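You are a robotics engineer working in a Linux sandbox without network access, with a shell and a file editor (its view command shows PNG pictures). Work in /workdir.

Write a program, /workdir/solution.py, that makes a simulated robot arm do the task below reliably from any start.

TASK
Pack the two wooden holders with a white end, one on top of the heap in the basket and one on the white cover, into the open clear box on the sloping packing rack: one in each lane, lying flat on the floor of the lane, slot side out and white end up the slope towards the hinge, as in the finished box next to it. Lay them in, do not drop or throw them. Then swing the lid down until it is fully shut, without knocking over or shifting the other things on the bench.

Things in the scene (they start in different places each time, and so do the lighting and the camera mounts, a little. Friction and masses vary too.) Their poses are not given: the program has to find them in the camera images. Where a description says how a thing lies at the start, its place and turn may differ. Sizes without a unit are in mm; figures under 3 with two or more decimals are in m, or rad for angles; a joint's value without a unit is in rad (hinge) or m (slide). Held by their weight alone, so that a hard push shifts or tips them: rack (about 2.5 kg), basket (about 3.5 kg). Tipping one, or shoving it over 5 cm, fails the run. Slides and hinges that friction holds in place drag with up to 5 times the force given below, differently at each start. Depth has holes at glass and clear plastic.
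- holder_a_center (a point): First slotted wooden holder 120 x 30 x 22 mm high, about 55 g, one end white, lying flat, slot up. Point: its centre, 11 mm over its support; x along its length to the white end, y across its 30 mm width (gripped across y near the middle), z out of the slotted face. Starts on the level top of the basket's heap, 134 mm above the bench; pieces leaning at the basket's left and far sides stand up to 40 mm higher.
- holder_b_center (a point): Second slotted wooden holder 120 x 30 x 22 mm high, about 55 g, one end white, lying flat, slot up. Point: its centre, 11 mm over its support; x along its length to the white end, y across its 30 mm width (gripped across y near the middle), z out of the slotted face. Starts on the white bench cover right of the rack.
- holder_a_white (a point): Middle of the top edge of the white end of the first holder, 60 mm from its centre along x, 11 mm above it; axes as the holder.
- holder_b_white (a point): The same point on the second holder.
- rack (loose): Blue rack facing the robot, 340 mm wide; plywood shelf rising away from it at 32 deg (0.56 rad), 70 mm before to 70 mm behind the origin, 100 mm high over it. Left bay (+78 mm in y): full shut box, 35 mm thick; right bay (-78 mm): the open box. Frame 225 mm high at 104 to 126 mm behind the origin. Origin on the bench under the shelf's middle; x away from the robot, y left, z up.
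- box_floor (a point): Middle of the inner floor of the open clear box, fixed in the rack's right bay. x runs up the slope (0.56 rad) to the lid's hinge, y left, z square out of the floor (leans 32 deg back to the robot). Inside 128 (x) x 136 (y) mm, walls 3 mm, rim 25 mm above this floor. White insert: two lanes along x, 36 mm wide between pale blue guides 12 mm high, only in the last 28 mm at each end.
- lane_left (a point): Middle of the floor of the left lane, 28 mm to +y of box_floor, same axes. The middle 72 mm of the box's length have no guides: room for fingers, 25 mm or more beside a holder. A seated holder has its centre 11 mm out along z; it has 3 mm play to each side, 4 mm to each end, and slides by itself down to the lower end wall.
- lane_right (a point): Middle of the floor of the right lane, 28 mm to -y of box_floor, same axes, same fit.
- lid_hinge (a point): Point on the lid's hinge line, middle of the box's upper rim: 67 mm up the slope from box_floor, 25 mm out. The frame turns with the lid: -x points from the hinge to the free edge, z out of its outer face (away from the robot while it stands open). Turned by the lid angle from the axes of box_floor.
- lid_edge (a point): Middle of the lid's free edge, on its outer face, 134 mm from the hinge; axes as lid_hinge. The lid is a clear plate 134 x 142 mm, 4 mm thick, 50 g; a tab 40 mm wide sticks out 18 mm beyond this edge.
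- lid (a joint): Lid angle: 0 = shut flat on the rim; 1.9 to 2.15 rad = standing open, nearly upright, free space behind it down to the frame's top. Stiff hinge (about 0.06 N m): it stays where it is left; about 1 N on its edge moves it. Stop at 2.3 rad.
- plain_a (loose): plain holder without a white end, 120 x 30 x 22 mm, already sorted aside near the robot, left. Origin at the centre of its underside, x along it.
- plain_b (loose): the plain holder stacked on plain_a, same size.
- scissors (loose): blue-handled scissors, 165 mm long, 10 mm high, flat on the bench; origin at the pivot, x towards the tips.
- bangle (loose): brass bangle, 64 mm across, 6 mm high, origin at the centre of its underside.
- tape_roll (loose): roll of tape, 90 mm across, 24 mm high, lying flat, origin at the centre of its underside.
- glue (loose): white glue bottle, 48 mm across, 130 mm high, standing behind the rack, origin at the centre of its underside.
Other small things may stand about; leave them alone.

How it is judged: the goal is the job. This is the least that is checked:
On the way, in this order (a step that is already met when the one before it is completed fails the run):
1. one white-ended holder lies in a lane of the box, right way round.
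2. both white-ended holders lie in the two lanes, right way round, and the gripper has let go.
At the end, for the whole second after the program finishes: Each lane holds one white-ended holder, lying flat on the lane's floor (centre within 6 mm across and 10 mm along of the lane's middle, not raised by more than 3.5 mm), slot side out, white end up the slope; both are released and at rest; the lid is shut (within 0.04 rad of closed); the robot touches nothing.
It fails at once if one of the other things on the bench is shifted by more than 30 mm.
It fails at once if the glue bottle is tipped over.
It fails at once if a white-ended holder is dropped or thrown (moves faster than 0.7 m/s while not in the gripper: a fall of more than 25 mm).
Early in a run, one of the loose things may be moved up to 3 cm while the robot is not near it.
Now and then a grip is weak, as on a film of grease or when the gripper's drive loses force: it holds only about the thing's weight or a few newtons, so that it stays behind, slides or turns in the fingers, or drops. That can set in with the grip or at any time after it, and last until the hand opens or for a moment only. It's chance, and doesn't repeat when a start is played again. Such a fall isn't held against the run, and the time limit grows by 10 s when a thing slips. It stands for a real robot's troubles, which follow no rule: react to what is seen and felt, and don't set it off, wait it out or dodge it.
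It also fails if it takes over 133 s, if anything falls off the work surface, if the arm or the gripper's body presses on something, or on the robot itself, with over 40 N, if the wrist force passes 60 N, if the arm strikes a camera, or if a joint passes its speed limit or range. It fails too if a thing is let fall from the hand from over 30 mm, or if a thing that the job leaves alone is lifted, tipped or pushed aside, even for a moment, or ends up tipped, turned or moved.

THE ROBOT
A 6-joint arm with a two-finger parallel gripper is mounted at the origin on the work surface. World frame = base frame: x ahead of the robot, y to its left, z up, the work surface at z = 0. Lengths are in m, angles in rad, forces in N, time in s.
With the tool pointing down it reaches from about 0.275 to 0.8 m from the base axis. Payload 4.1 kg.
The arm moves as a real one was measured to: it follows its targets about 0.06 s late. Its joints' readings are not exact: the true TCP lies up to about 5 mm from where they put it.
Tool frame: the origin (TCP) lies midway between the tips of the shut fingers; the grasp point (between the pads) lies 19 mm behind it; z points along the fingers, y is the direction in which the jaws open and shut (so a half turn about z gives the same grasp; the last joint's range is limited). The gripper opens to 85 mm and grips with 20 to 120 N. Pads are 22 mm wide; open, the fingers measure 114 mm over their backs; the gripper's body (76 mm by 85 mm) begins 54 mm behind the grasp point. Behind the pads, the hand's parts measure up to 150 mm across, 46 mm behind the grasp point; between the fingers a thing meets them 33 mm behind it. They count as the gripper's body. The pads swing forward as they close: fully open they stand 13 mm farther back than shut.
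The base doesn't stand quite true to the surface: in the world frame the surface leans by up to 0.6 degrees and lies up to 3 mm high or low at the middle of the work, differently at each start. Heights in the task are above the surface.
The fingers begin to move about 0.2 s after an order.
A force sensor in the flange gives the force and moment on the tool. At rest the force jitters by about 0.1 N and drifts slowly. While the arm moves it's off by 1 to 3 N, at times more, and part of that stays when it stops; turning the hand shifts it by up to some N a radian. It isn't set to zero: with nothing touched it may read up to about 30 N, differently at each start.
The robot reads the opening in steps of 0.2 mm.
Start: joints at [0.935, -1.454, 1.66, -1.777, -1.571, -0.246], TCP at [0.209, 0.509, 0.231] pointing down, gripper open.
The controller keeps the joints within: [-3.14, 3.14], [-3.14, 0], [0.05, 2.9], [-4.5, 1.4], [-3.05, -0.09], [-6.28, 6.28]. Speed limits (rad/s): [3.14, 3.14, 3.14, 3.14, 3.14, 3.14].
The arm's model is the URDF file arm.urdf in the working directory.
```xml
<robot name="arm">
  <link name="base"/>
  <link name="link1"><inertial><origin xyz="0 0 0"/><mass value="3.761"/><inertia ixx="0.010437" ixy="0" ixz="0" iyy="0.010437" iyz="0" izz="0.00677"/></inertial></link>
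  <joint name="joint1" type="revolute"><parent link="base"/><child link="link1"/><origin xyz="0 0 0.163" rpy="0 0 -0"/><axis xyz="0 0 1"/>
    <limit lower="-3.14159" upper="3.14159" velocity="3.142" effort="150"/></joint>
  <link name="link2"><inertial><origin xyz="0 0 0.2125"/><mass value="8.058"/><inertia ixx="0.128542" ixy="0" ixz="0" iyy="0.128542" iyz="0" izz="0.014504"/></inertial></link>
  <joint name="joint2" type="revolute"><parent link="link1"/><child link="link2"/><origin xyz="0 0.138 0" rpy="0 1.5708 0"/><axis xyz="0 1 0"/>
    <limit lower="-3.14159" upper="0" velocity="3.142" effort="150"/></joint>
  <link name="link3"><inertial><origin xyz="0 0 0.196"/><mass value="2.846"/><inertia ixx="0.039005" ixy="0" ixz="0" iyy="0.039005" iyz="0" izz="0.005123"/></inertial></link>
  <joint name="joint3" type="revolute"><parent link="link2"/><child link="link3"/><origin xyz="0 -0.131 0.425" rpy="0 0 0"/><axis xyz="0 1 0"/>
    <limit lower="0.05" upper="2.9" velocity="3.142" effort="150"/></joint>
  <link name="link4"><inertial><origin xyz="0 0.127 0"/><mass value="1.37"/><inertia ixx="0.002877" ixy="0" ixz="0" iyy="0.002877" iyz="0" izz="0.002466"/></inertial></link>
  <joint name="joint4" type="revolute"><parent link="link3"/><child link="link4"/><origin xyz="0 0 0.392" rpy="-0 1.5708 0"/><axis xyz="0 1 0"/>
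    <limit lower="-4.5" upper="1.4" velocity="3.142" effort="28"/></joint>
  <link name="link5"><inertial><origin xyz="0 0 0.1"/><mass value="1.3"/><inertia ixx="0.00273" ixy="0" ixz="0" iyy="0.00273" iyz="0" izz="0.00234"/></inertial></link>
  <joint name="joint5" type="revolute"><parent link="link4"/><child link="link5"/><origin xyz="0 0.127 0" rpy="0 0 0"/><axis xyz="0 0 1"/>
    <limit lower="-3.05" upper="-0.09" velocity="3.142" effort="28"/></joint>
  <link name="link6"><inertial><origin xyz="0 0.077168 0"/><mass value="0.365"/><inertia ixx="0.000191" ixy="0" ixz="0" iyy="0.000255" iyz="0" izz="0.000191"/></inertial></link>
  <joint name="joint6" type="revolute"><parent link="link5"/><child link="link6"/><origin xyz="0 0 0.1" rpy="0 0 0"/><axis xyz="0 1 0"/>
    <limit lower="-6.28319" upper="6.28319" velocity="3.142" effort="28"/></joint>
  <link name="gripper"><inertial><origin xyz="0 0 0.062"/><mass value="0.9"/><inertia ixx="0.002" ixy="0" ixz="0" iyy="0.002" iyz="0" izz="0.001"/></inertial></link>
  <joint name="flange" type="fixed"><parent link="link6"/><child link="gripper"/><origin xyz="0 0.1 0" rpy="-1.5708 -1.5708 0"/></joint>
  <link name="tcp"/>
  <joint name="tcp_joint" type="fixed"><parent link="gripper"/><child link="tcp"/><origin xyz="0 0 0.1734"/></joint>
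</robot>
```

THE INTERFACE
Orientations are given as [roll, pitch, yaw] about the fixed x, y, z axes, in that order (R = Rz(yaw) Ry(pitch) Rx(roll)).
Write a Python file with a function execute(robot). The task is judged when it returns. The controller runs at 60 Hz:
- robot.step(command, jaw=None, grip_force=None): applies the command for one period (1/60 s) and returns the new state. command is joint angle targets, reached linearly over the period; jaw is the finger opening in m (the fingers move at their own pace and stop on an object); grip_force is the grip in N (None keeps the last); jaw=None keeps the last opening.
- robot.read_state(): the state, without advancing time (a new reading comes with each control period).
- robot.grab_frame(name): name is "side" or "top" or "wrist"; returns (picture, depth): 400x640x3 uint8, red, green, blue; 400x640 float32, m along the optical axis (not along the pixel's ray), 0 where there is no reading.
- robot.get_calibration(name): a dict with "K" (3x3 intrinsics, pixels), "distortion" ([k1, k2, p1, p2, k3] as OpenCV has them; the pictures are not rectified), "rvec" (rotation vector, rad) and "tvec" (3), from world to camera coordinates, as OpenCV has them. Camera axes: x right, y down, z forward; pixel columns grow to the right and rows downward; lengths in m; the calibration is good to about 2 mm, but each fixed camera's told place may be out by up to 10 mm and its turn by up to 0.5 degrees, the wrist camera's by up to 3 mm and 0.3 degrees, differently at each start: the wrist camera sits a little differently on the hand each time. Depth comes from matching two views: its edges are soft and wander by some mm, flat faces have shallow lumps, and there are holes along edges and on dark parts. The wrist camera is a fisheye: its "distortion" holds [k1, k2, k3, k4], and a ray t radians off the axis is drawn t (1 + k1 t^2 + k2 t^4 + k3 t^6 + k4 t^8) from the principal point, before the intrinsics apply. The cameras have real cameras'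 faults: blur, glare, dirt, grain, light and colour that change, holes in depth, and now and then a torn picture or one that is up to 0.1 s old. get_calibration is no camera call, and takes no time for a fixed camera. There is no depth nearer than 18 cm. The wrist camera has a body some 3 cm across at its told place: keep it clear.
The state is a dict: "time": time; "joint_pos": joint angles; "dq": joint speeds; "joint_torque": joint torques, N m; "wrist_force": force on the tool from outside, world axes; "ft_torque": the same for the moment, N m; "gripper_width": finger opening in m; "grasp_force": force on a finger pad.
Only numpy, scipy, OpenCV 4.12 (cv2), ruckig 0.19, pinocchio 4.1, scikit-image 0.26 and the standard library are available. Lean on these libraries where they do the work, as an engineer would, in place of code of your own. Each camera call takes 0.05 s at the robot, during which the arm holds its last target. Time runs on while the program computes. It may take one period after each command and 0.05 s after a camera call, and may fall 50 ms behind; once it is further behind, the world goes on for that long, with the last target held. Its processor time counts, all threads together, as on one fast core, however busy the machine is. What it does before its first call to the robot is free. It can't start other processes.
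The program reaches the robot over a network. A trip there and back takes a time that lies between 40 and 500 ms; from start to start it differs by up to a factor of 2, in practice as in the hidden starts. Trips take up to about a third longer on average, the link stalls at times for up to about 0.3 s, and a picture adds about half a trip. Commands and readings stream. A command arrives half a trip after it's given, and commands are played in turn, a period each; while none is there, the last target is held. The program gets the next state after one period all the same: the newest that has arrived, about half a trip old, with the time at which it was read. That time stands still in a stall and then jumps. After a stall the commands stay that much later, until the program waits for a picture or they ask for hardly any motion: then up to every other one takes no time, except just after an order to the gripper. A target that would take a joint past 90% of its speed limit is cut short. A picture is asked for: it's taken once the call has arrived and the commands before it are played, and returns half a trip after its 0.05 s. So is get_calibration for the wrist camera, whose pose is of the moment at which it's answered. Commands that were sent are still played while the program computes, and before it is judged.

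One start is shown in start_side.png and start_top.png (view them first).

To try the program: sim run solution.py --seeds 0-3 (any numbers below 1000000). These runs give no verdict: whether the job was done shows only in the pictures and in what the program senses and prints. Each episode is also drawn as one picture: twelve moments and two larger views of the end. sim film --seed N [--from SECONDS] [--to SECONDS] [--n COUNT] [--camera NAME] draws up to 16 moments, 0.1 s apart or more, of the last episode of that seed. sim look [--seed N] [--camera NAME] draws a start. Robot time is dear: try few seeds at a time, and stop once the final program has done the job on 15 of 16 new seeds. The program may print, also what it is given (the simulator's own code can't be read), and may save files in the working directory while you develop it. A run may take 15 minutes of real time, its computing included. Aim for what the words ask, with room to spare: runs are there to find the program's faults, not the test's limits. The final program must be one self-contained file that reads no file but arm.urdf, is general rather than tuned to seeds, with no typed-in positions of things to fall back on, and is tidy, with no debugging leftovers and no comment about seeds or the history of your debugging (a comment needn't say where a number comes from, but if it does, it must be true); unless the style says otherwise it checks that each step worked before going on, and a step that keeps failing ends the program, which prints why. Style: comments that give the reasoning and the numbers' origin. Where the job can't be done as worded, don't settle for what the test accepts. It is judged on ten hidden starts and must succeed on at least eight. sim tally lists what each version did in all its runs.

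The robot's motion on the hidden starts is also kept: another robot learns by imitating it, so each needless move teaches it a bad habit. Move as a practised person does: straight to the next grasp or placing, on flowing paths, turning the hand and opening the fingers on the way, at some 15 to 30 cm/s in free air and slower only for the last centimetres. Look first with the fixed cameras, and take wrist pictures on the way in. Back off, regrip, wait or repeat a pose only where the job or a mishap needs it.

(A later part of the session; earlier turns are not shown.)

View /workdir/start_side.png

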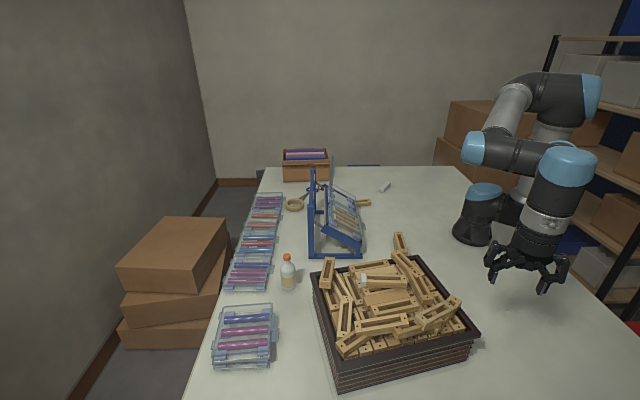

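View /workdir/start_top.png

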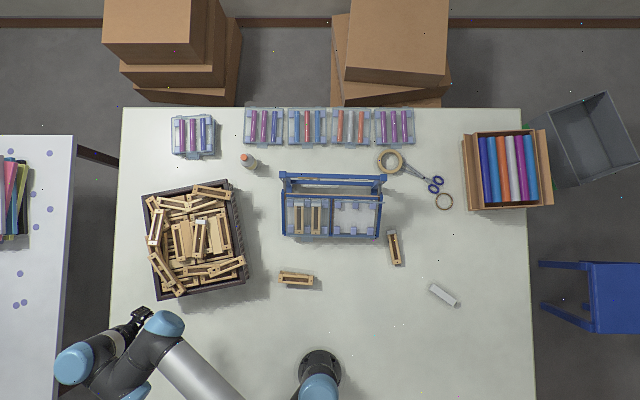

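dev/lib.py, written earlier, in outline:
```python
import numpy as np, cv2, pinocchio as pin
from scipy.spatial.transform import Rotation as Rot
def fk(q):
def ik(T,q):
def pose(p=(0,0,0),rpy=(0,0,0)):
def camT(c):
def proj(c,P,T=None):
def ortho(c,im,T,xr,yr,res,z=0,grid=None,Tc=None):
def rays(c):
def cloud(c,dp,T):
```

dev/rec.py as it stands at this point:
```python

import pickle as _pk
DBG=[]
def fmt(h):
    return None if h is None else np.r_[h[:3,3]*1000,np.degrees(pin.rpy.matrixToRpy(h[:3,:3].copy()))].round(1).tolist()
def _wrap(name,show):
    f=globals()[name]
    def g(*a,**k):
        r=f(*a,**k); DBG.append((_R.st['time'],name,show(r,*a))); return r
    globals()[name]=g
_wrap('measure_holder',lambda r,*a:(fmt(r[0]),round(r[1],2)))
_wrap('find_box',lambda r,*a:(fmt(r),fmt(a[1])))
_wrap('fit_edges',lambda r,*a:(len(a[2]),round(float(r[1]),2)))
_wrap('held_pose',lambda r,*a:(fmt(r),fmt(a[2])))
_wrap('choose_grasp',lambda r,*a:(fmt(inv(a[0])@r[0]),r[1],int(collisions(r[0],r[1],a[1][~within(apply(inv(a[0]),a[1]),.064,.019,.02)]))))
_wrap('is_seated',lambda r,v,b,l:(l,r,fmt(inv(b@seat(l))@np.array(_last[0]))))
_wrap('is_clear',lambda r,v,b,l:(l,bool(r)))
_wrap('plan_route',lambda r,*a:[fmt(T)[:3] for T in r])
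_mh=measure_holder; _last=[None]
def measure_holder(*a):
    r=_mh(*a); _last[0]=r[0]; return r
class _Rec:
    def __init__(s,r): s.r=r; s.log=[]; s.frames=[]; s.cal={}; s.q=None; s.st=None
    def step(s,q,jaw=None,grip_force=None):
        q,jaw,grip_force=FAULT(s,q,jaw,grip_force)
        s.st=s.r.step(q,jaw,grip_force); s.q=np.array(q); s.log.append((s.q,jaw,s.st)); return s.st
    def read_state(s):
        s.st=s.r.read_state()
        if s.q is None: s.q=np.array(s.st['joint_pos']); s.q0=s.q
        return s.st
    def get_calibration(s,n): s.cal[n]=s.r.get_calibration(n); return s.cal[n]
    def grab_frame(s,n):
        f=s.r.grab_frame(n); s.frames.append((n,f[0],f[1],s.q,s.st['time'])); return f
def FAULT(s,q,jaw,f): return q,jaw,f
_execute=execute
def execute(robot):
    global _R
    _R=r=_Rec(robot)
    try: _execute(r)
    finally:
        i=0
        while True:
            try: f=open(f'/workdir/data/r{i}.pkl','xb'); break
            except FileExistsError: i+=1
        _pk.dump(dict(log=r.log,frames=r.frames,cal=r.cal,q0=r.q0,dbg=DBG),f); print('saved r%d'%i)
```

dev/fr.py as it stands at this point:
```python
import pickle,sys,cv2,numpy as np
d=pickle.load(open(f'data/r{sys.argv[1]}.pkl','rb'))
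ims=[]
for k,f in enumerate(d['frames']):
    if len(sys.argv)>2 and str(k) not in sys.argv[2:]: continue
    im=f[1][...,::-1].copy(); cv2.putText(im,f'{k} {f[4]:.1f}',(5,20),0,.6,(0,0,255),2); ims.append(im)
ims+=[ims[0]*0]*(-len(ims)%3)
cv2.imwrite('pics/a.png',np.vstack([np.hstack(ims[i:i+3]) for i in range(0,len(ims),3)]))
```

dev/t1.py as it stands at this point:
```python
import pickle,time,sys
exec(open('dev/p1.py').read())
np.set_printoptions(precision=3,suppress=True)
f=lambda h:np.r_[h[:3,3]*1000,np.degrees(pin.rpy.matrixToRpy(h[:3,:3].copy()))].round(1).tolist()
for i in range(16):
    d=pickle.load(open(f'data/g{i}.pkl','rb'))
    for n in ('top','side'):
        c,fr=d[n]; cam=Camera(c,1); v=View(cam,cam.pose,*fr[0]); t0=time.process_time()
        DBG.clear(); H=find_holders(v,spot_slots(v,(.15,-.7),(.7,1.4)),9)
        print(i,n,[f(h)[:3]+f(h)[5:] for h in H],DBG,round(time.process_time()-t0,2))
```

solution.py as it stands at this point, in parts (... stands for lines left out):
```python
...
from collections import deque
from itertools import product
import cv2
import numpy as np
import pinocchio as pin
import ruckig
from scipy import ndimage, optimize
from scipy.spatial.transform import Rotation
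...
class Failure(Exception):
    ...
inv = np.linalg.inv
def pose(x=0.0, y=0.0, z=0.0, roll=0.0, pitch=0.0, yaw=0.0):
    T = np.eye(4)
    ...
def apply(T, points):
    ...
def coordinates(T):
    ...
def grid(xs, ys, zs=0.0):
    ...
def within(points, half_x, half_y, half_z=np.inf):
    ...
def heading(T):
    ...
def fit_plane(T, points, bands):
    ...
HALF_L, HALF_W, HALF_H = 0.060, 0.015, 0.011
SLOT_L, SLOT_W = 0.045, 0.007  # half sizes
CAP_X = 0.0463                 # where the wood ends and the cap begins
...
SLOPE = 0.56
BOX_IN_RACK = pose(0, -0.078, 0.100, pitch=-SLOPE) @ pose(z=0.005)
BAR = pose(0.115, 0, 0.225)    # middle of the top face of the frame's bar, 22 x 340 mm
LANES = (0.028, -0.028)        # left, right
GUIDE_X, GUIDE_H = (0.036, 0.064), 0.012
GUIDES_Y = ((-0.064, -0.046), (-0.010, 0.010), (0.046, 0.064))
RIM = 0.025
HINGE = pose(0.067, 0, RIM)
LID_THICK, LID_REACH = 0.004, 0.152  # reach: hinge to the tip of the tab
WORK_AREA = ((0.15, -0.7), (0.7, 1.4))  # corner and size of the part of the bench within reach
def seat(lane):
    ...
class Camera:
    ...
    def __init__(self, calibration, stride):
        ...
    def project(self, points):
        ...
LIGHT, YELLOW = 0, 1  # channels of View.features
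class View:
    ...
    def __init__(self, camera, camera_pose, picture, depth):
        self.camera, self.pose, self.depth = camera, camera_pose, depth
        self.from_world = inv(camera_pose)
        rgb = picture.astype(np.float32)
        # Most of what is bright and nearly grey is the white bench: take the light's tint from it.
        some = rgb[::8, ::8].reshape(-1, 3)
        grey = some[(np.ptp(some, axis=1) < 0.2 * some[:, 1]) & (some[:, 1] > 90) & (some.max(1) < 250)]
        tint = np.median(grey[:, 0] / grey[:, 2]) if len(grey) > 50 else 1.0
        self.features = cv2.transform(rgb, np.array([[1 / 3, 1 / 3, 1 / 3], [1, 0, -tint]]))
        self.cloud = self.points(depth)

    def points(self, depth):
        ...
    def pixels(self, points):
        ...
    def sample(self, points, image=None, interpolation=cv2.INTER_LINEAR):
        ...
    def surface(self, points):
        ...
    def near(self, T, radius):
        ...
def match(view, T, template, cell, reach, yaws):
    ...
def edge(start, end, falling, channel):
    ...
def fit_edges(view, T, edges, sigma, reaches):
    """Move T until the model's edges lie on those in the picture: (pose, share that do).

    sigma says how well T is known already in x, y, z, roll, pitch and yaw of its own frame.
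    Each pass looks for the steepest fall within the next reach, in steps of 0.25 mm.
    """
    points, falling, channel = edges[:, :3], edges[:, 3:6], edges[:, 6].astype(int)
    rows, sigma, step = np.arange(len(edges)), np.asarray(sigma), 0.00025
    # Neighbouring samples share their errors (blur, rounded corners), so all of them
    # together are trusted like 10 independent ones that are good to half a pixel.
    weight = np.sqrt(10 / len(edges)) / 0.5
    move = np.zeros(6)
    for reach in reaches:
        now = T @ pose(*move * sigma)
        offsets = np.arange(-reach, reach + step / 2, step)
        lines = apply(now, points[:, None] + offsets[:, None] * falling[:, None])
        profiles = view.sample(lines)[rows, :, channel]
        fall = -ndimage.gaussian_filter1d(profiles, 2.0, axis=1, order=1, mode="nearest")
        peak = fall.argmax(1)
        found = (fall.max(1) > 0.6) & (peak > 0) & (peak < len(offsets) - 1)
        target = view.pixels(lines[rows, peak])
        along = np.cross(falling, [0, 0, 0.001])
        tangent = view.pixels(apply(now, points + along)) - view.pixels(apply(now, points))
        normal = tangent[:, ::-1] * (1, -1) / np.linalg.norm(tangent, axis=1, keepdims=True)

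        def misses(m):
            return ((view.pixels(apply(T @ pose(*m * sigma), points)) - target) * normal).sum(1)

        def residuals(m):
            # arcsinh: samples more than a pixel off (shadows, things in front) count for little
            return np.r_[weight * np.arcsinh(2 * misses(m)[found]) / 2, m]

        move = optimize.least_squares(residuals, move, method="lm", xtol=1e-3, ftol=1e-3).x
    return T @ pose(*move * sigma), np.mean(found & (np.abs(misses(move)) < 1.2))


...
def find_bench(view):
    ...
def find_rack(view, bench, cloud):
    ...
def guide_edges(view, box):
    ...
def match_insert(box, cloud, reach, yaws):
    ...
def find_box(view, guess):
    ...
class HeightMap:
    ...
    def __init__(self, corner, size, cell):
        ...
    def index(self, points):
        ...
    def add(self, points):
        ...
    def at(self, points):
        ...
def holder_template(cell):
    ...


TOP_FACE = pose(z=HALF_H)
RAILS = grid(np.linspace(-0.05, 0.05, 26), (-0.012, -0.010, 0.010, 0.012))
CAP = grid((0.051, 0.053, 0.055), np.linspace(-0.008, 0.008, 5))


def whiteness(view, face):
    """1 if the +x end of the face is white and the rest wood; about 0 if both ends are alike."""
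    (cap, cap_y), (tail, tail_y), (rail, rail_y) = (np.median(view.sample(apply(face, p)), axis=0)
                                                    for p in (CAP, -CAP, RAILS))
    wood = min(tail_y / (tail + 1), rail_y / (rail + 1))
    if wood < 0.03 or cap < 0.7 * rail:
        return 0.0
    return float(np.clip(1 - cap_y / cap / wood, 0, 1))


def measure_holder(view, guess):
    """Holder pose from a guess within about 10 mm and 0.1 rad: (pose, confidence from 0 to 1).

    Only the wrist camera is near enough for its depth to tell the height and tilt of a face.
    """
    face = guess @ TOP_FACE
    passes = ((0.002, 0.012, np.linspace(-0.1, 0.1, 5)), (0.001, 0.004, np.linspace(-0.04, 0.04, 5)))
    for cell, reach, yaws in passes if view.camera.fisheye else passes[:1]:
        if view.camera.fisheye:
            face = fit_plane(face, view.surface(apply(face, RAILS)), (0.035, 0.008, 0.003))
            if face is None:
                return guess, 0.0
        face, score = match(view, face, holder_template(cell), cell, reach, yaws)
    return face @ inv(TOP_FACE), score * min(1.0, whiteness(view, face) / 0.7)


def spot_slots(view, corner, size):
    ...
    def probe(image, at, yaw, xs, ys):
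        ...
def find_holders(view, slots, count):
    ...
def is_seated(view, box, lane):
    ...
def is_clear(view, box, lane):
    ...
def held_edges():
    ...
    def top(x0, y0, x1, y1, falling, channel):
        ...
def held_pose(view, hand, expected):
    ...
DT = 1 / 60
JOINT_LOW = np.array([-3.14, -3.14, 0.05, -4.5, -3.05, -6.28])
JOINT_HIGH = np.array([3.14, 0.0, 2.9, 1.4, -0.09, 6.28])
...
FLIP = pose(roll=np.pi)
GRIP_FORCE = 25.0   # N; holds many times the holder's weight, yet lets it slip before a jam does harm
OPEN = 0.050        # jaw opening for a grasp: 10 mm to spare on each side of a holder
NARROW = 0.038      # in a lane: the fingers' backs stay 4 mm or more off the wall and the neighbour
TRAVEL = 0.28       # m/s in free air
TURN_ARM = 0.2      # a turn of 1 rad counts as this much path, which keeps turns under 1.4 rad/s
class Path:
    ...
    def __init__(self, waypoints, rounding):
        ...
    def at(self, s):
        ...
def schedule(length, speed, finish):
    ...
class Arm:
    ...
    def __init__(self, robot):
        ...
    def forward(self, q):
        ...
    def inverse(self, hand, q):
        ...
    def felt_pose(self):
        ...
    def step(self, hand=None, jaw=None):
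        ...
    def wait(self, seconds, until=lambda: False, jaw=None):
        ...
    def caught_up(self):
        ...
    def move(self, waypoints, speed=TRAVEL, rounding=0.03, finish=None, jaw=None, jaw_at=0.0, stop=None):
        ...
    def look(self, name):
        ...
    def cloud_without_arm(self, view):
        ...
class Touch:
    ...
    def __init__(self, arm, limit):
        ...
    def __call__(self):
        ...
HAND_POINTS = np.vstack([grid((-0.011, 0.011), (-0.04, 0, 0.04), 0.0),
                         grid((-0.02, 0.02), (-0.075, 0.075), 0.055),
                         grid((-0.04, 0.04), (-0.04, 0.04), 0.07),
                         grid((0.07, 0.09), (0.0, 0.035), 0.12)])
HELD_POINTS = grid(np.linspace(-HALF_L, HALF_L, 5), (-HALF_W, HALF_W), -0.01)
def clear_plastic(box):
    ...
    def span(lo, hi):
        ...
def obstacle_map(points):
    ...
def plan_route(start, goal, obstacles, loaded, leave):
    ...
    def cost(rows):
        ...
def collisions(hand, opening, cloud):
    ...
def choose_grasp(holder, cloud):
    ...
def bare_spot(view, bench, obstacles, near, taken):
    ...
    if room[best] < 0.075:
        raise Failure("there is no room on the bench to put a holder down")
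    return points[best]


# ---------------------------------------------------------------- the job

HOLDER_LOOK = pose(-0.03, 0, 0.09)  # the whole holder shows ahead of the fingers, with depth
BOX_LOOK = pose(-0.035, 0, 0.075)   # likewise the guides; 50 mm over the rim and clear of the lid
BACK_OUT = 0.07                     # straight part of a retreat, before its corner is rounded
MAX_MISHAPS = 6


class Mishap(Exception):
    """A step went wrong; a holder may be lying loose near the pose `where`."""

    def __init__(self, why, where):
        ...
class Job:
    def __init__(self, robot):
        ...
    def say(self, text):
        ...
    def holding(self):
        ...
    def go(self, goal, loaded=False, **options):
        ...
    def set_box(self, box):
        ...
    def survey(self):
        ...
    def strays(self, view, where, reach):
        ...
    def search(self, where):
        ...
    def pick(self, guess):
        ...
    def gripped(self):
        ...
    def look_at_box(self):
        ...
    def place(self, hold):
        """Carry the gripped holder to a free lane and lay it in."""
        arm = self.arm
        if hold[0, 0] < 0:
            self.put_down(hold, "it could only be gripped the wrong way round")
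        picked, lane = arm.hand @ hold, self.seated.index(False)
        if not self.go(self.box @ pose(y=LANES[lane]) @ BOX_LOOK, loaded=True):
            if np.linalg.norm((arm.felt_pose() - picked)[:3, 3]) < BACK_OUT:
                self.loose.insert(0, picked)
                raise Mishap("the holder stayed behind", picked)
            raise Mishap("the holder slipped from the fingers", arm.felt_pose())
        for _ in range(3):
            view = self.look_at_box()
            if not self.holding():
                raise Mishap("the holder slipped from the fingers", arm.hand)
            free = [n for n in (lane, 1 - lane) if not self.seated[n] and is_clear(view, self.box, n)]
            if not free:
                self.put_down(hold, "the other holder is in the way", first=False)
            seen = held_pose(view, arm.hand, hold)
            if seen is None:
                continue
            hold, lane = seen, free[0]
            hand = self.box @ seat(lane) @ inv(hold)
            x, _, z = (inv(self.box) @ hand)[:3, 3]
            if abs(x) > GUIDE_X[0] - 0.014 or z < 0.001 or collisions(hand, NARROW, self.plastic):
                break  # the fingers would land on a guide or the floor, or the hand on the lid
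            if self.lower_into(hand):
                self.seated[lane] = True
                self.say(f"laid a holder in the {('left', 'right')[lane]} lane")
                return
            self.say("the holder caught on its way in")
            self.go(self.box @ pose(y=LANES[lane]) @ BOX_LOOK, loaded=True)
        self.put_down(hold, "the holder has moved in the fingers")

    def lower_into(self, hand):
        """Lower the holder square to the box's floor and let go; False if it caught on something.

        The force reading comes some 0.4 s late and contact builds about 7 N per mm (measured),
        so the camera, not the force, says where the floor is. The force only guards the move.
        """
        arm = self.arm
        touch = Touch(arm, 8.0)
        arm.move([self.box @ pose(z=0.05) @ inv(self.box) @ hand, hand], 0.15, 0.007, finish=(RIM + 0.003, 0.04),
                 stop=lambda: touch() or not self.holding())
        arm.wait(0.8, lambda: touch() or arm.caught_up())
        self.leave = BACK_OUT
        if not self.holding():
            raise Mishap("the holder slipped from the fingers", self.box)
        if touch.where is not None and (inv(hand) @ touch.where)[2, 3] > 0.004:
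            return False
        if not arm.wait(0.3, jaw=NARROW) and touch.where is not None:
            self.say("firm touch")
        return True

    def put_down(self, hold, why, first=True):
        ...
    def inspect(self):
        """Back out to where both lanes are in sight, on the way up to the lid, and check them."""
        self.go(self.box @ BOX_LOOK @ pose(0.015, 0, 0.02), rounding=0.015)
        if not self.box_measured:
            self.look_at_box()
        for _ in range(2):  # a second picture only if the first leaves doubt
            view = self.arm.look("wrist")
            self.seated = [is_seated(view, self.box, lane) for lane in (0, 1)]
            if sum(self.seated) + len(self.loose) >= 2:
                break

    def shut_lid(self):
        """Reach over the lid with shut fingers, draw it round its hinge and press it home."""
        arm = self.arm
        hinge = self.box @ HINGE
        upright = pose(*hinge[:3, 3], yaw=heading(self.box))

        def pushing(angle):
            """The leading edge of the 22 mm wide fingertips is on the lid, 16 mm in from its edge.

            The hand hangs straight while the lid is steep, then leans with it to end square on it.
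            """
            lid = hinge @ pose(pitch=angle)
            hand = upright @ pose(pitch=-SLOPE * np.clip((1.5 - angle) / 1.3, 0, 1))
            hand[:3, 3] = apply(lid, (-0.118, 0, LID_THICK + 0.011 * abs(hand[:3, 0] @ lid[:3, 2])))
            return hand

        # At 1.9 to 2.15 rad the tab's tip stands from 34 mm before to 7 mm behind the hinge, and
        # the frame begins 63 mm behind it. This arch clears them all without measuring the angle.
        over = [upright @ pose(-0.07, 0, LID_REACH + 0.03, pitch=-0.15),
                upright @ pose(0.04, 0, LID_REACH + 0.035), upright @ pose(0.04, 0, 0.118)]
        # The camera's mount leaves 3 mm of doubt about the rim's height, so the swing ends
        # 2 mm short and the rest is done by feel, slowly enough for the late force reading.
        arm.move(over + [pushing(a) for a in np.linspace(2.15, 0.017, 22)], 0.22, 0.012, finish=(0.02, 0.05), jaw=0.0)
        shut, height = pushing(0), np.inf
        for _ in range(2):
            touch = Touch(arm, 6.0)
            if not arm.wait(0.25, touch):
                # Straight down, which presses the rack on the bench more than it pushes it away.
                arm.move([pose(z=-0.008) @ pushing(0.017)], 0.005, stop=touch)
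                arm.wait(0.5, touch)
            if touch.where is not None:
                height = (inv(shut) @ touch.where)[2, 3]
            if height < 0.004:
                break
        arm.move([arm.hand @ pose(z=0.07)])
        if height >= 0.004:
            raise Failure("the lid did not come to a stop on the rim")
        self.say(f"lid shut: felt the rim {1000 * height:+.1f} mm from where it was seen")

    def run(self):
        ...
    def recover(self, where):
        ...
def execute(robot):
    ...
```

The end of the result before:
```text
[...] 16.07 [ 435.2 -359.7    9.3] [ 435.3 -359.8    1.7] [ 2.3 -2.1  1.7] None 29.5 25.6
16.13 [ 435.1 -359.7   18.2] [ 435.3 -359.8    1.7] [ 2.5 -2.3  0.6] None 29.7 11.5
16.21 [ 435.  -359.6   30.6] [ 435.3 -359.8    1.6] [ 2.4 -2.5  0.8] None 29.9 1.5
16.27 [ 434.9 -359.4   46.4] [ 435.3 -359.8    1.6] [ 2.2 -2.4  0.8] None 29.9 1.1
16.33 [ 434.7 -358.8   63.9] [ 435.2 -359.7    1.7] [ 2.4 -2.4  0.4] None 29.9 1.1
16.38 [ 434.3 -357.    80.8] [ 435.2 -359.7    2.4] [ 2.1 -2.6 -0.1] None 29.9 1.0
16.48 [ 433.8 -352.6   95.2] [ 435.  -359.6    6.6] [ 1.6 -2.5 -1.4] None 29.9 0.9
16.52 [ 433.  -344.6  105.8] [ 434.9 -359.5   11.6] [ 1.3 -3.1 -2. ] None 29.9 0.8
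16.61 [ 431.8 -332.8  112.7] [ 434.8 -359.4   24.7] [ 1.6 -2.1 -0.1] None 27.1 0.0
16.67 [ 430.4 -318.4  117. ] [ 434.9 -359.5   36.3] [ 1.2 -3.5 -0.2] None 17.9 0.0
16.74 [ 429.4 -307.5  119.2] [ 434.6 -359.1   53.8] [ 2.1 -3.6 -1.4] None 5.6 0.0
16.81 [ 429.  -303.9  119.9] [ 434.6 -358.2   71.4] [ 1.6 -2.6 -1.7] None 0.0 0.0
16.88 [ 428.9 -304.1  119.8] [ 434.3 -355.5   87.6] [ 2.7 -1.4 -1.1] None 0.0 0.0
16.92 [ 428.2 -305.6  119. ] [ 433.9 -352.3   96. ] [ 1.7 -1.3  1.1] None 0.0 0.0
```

```bash
cd /workdir; cat > dev/salv.py <<'E'
import pickle,numpy as np
u=pickle._Unpickler(open('data/r5.pkl','rb'))
try: u.load()
except Exception as e: print(type(e))
fr=[v for v in u.memo.values() if isinstance(v,tuple) and len(v)==5 and v[0] in ('top','side','wrist') and isinstance(v[1],np.ndarray)]
log=[v for v in u.memo.values() if isinstance(v,list) and len(v)>1000][0]
d=pickle.load(open('data/r4.pkl','rb')); print(len(fr))
pickle.dump(dict(log=log,frames=fr,cal=d['cal'],q0=d['q0'],dbg=[]),open('data/r5b.pkl','wb'))
E
python3 dev/salv.py; mv data/r5b.pkl data/r5.pkl; python3 dev/fr.py 5 2 4 5 6 9 11
cat > dev/rp.py <<'E'
import pickle,sys,time
sys.path.insert(0,'dev')
from lib import fk
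exec(open('solution.py').read())
fmt=lambda h:None if h is None else np.r_[h[:3,3]*1000,np.degrees(pin.rpy.matrixToRpy(h[:3,:3].copy()))].round(1).tolist()
def load(i):
    d=pickle.load(open(f'data/r{i}.pkl','rb'))
    cams={n:Camera(c,2 if n=='wrist' else 1) for n,c in d['cal'].items()}
    HE=inv(fk(d['q0']))@cams['wrist'].pose; V=[]
    for n,im,dp,q,t in d['frames']:
        if n not in cams: V.append(None); continue
        if im.ndim==1: im=cv2.imdecode(im,1); dp=cv2.imdecode(dp,-1).astype(np.float32)/20000
        v=View(cams[n],fk(q)@HE if n=='wrist' else cams[n].pose,im,dp); v.hand=fk(q)@FLIP; v.im=im; v.name=n; v.t=t; V.append(v)
    return d,V
E
cat > dev/t4.py <<'E'
exec(open('dev/rp.py').read())
d,V=load(5)
box=find_box(V[2],V[2].hand@inv(BOX_LOOK)@pose(y=-.028)); print(fmt(box))
box=find_box(V[4],box); print(fmt(box))
for k in (4,5,6,7):
  for l in (0,1):
    h,c=measure_holder(V[k],box@seat(l)); print(k,l,fmt(inv(box@seat(l))@h),c,whiteness(V[k],h@TOP_FACE))
E
python3 dev/t4.py
```

View /workdir/pics/a.png

```text
<class 'EOFError'>
36
[611.8, -20.3, 108.1, 0.4, -32.3, -4.1]
[611.3, -21.0, 107.5, 0.6, -32.3, -4.5]
4 0 [-3.0, 1.1, -0.4, 0.6, 0.1, -0.0] 0.9250878691673279 1.0
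4 1 [0.0, 0.0, 0.0, 0.0, -0.0, 0.0] 0.0 1.0
5 0 [-3.0, 1.2, -0.4, 0.9, 0.0, -0.0] 0.0 0.0
5 1 [-2.0, 1.1, -0.1, 0.4, -0.0, -1.1] 0.8649169206619263 1.0
6 0 [-3.0, 1.0, -0.1, 0.2, -0.2, 0.1] 0.0 0.0
6 1 [-2.0, 1.0, -0.2, 0.2, -0.1, -1.1] 0.8663259744644165 1.0
7 0 [-3.0, 1.0, -0.3, 0.1, -0.0, 0.0] 0.0 0.0
7 1 [-2.0, 1.1, -0.1, 0.6, 0.0, -1.1] 0.8653770685195923 1.0
```

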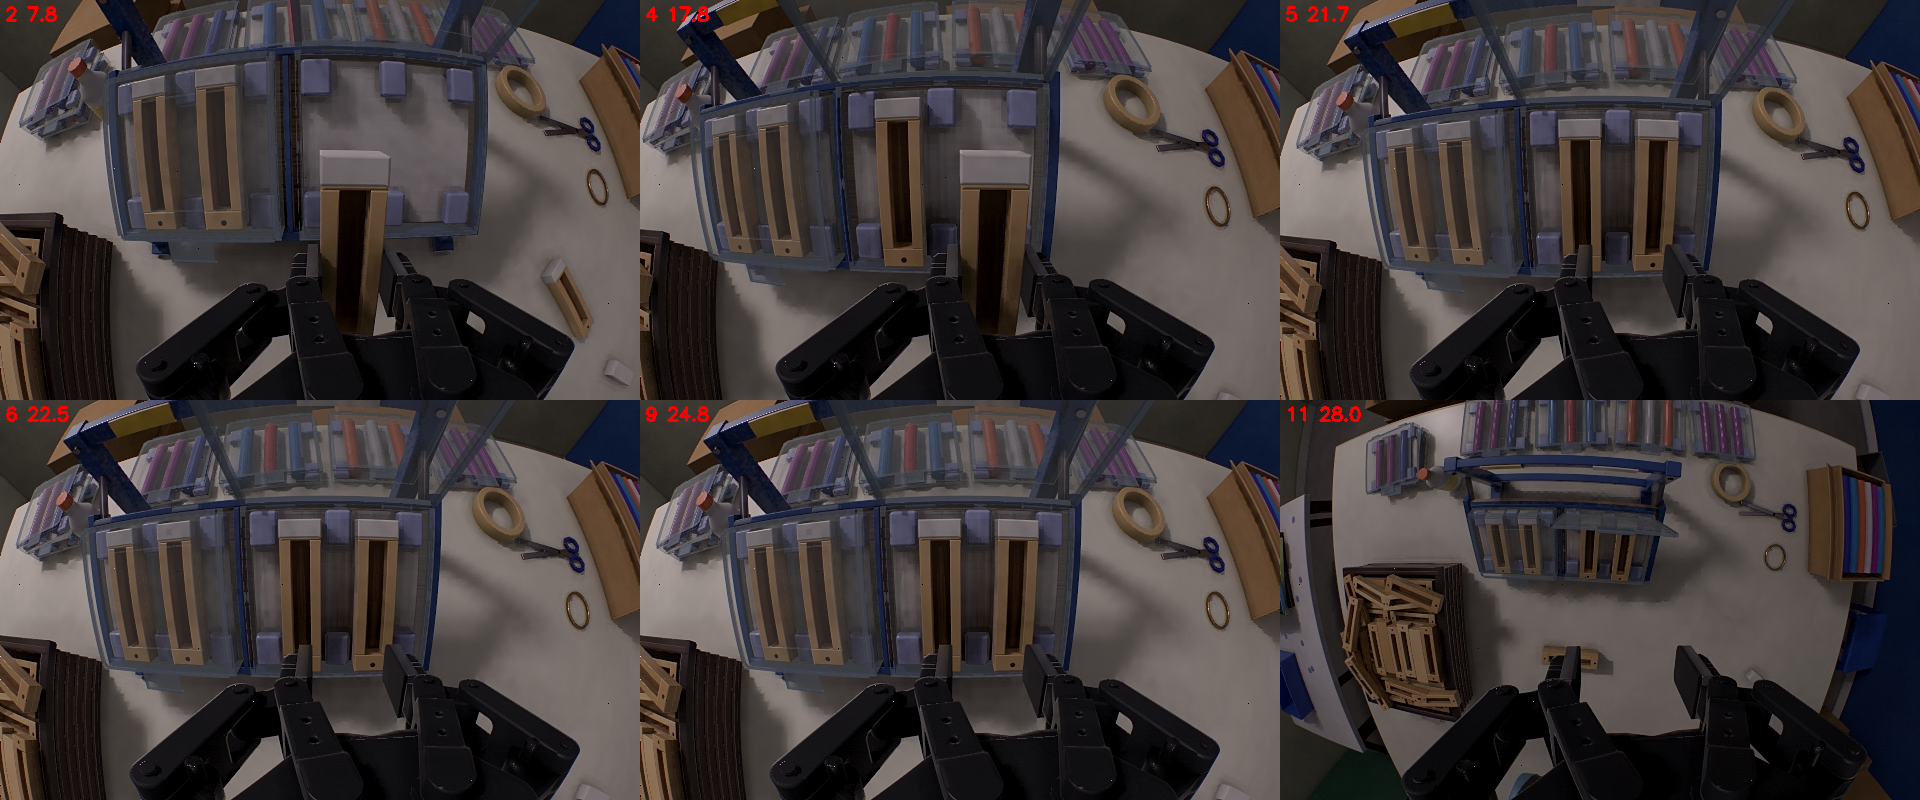

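```bash
cd /workdir; cat > dev/ed.py <<'E'
def edit(*pairs):
    s=open('/workdir/solution.py').read()
    for a,b in pairs:
        assert s.count(a)==1,(s.count(a),a)
        s=s.replace(a,b)
    open('/workdir/solution.py','w').write(s)
def between(a,b,new):
    s=open('/workdir/solution.py').read()
    assert s.count(a)==1,a
    i=s.index(a); j=s.index(b,i+1)
    open('/workdir/solution.py','w').write(s[:i]+new+s[j:])
E
python3 - <<'E'
import sys; sys.path.insert(0,'dev')
from ed import *
edit(('''        grey = some[(np.ptp(some, axis=1) < 0.2 * some[:, 1]) & (some[:, 1] > 90) & (some.max(1) < 250)]
''','''        self.level = np.percentile(some[:, 1], 80)
        grey = some[(np.ptp(some, axis=1) < 0.2 * some[:, 1]) & (some[:, 1] > 0.6 * self.level)
                    & (some.max(1) < 250) & (some[:, 2] > 0)]
'''),("(fall.max(1) > 0.6)","(fall.max(1) > 0.003 * view.level)"),
("HOLDER_LOOK = pose(-0.03, 0, 0.09)  # the whole holder shows ahead of the fingers, with depth\nBOX_LOOK = pose(-0.035, 0, 0.075)   # likewise the guides; 50 mm over the rim and clear of the lid\nBACK_OUT = 0.07                     #",
"""# Hand poses for the wrist pictures: the target shows ahead of the fingers, more than the 18 cm
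# that depth needs from the camera, and there is room for the top camera's error.
HOLDER_LOOK = pose(-0.04, 0.005, 0.095)
LANE_LOOK = pose(-0.035, 0, 0.075)
BOX_LOOK = pose(-0.03, 0, 0.105)
BACK_OUT = 0.07  #"""),
("self.box @ BOX_LOOK @ pose(0.015, 0, 0.02)","self.box @ BOX_LOOK"),
("if not self.go(self.box @ pose(y=LANES[lane]) @ BOX_LOOK","if not self.go(self.box @ pose(y=LANES[lane]) @ LANE_LOOK"),
("  self.go(self.box @ pose(y=LANES[lane]) @ BOX_LOOK","  self.go(self.box @ pose(y=LANES[lane]) @ LANE_LOOK"),
('''        if not arm.wait(0.3, jaw=NARROW) and touch.where is not None:
            self.say("firm touch")
''','''        arm.wait(0.3, jaw=NARROW)
'''))
between('def whiteness','def measure_holder','''def whiteness(view, face):
    """1 if the +x end of the face is white and its rails are wood; 0 if that end is wood too."""
    (cap, cap_yellow), (rail, rail_yellow) = (np.median(view.sample(apply(face, p)), axis=0) for p in (CAP, RAILS))
    wood = rail_yellow / (rail + 1)
    if wood < 0.03 or cap < 0.7 * rail:
        return 0.0
    return float(np.clip(1 - cap_yellow / cap / wood, 0, 1))


''')
between('''        shut, height = pushing(0), np.inf''','''    def run''','''        touch = Touch(arm, 6.0)
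        arm.wait(0.8, lambda: touch() or arm.caught_up())
        if touch.where is None:
            touch = Touch(arm, 4.0)  # at rest the sensor is steadier; the hinge takes up to 2.5 N
            # Straight down, which presses the rack on the bench more than it pushes it away.
            arm.move([pose(z=-0.009) @ arm.hand], 0.004, stop=touch)
            arm.wait(0.6, touch)
        arm.move([arm.hand @ pose(z=0.07)])
        height = np.inf if touch.where is None else (inv(pushing(0)) @ touch.where)[2, 3]
        if height > 0.005:
            raise Failure("the lid did not come to a stop on the rim")
        self.say(f"lid shut: felt the rim {1000 * height:+.1f} mm from where it was seen")

''')
s=open('dev/rec.py').read()
s=s.replace("frames=r.frames","frames=[(n,cv2.imencode('.png',a)[1].ravel(),cv2.imencode('.png',np.clip(b*20000,0,65535).astype(np.uint16))[1].ravel(),q,t) for n,a,b,q,t in r.frames]")
open('dev/rec.py','w').write(s)
s=open('dev/fr.py').read()
s=s.replace("im=f[1][...,::-1]","im=(cv2.imdecode(f[1],1) if f[1].ndim==1 else f[1])[...,::-1]")
open('dev/fr.py','w').write(s)
E
cat > dev/t1.py <<'E'
exec(open('dev/rp.py').read())
for i in range(16):
    d=pickle.load(open(f'data/g{i}.pkl','rb')); o=[]
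    for n in ('top','side'):
        c,fr=d[n]; cam=Camera(c,1); v=View(cam,cam.pose,*fr[0]); b=find_bench(v); S=spot_slots(v,*WORK_AREA)
        for sup in (.134,0):
            L=[T for T in S if abs((inv(b)@T)[2,3]-sup-HALF_H)<.022][:10]
            o.append([round(measure_holder(v,T)[1],2) for T in L][:5])
    print(i,*o)
E
python3 dev/t1.py; python3 dev/t4.py
```

```text
0 [0.95, 0.05, 0.25, 0.15, 0.45] [0.96, 0.55, 0.04] [0.88, 0.5, 0.63, 0.0, 0.07] [0.0]
1 [0.91, 0.0, 0.0, 0.38, 0.59] [0.94, 0.0] [0.91, 0.0, 0.07, 0.44, 0.0] [0.0]
2 [0.93, 0.0, 0.0, 0.28, 0.01] [0.95, 0.03] [0.81, 0.0, 0.55, 0.11, 0.41] [0.0]
3 [0.91, 0.01, 0.09, 0.01, 0.13] [0.96, 0.0] [0.87, 0.47, 0.07, 0.0, 0.66] [0.0]
4 [0.95, 0.03, 0.53, 0.0, 0.29] [0.94] [0.88, 0.7, 0.07, 0.41, 0.0] []
5 [0.93, 0.55, 0.0, 0.46, 0.0] [0.9, 0.07] [0.19, 0.43, 0.31, 0.17, 0.63] [0.0, 0.55]
6 [0.94, 0.0, 0.0, 0.27, 0.31] [0.94, 0.0] [0.81, 0.17, 0.03, 0.21, 0.03] [0.0, 0.6]
7 [0.95, 0.0, 0.06, 0.54, 0.09] [0.92, 0.01] [0.86, 0.0, 0.2, 0.57, 0.2] [0.13, 0.0]
8 [0.95, 0.0, 0.28, 0.25, 0.0] [0.96, 0.55, 0.0] [0.82, 0.0, 0.0, 0.48, 0.26] []
9 [0.9, 0.0, 0.63, 0.15, 0.0] [0.94, 0.17] [0.87, 0.29, 0.0, 0.11, 0.0] []
10 [0.94, 0.0, 0.0, 0.48, 0.4] [0.95, 0.0] [0.88, 0.66, 0.7, 0.56, 0.1] [0.0, 0.54]
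11 [0.91, 0.38, 0.35, 0.48, 0.3] [0.93, 0.03] [0.9, 0.55, 0.76, 0.0, 0.0] [0.0]
12 [0.0, 0.62, 0.0, 0.0, 0.29] [0.88, 0.03, 0.37, 0.0, 0.6] [0.84, 0.0, 0.06, 0.28, 0.0] [0.04]
13 [0.92, 0.54, 0.0, 0.0, 0.0] [0.94, 0.0] [0.91, 0.41, 0.0, 0.0, 0.0] [0.0]
14 [0.95, 0.0, 0.0, 0.26, 0.05] [0.94, 0.19] [0.88, 0.0, 0.0, 0.0, 0.0] [0.0]
15 [0.93, 0.37, 0.36, 0.03, 0.0] [0.91, 0.0] [0.91, 0.38, 0.19, 0.34, 0.0] [0.1]
[611.9, -20.3, 108.2, 0.4, -32.3, -4.1]
[611.3, -21.0, 107.5, 0.6, -32.3, -4.5]
4 0 [-3.0, 1.1, -0.4, 0.5, 0.0, -0.0] 0.925101637840271 1.0
4 1 [-0.0, -0.0, -0.0, 0.0, 0.0, 0.0] 0.0 1.0
5 0 [-3.0, 1.2, -0.4, 0.9, 0.0, -0.0] 0.8036022782325745 1.0
5 1 [-2.0, 1.1, -0.2, 0.5, -0.1, -1.1] 0.8654164671897888 1.0
6 0 [-3.0, 1.0, -0.1, 0.2, -0.2, 0.1] 0.8048701286315918 1.0
6 1 [-2.0, 1.0, -0.2, 0.2, -0.1, -1.1] 0.8659480810165405 1.0
7 0 [-3.0, 1.0, -0.3, 0.3, -0.1, 0.0] 0.8050010204315186 1.0
7 1 [-2.0, 1.1, -0.1, 0.6, 0.0, -1.1] 0.8652127385139465 1.0
```

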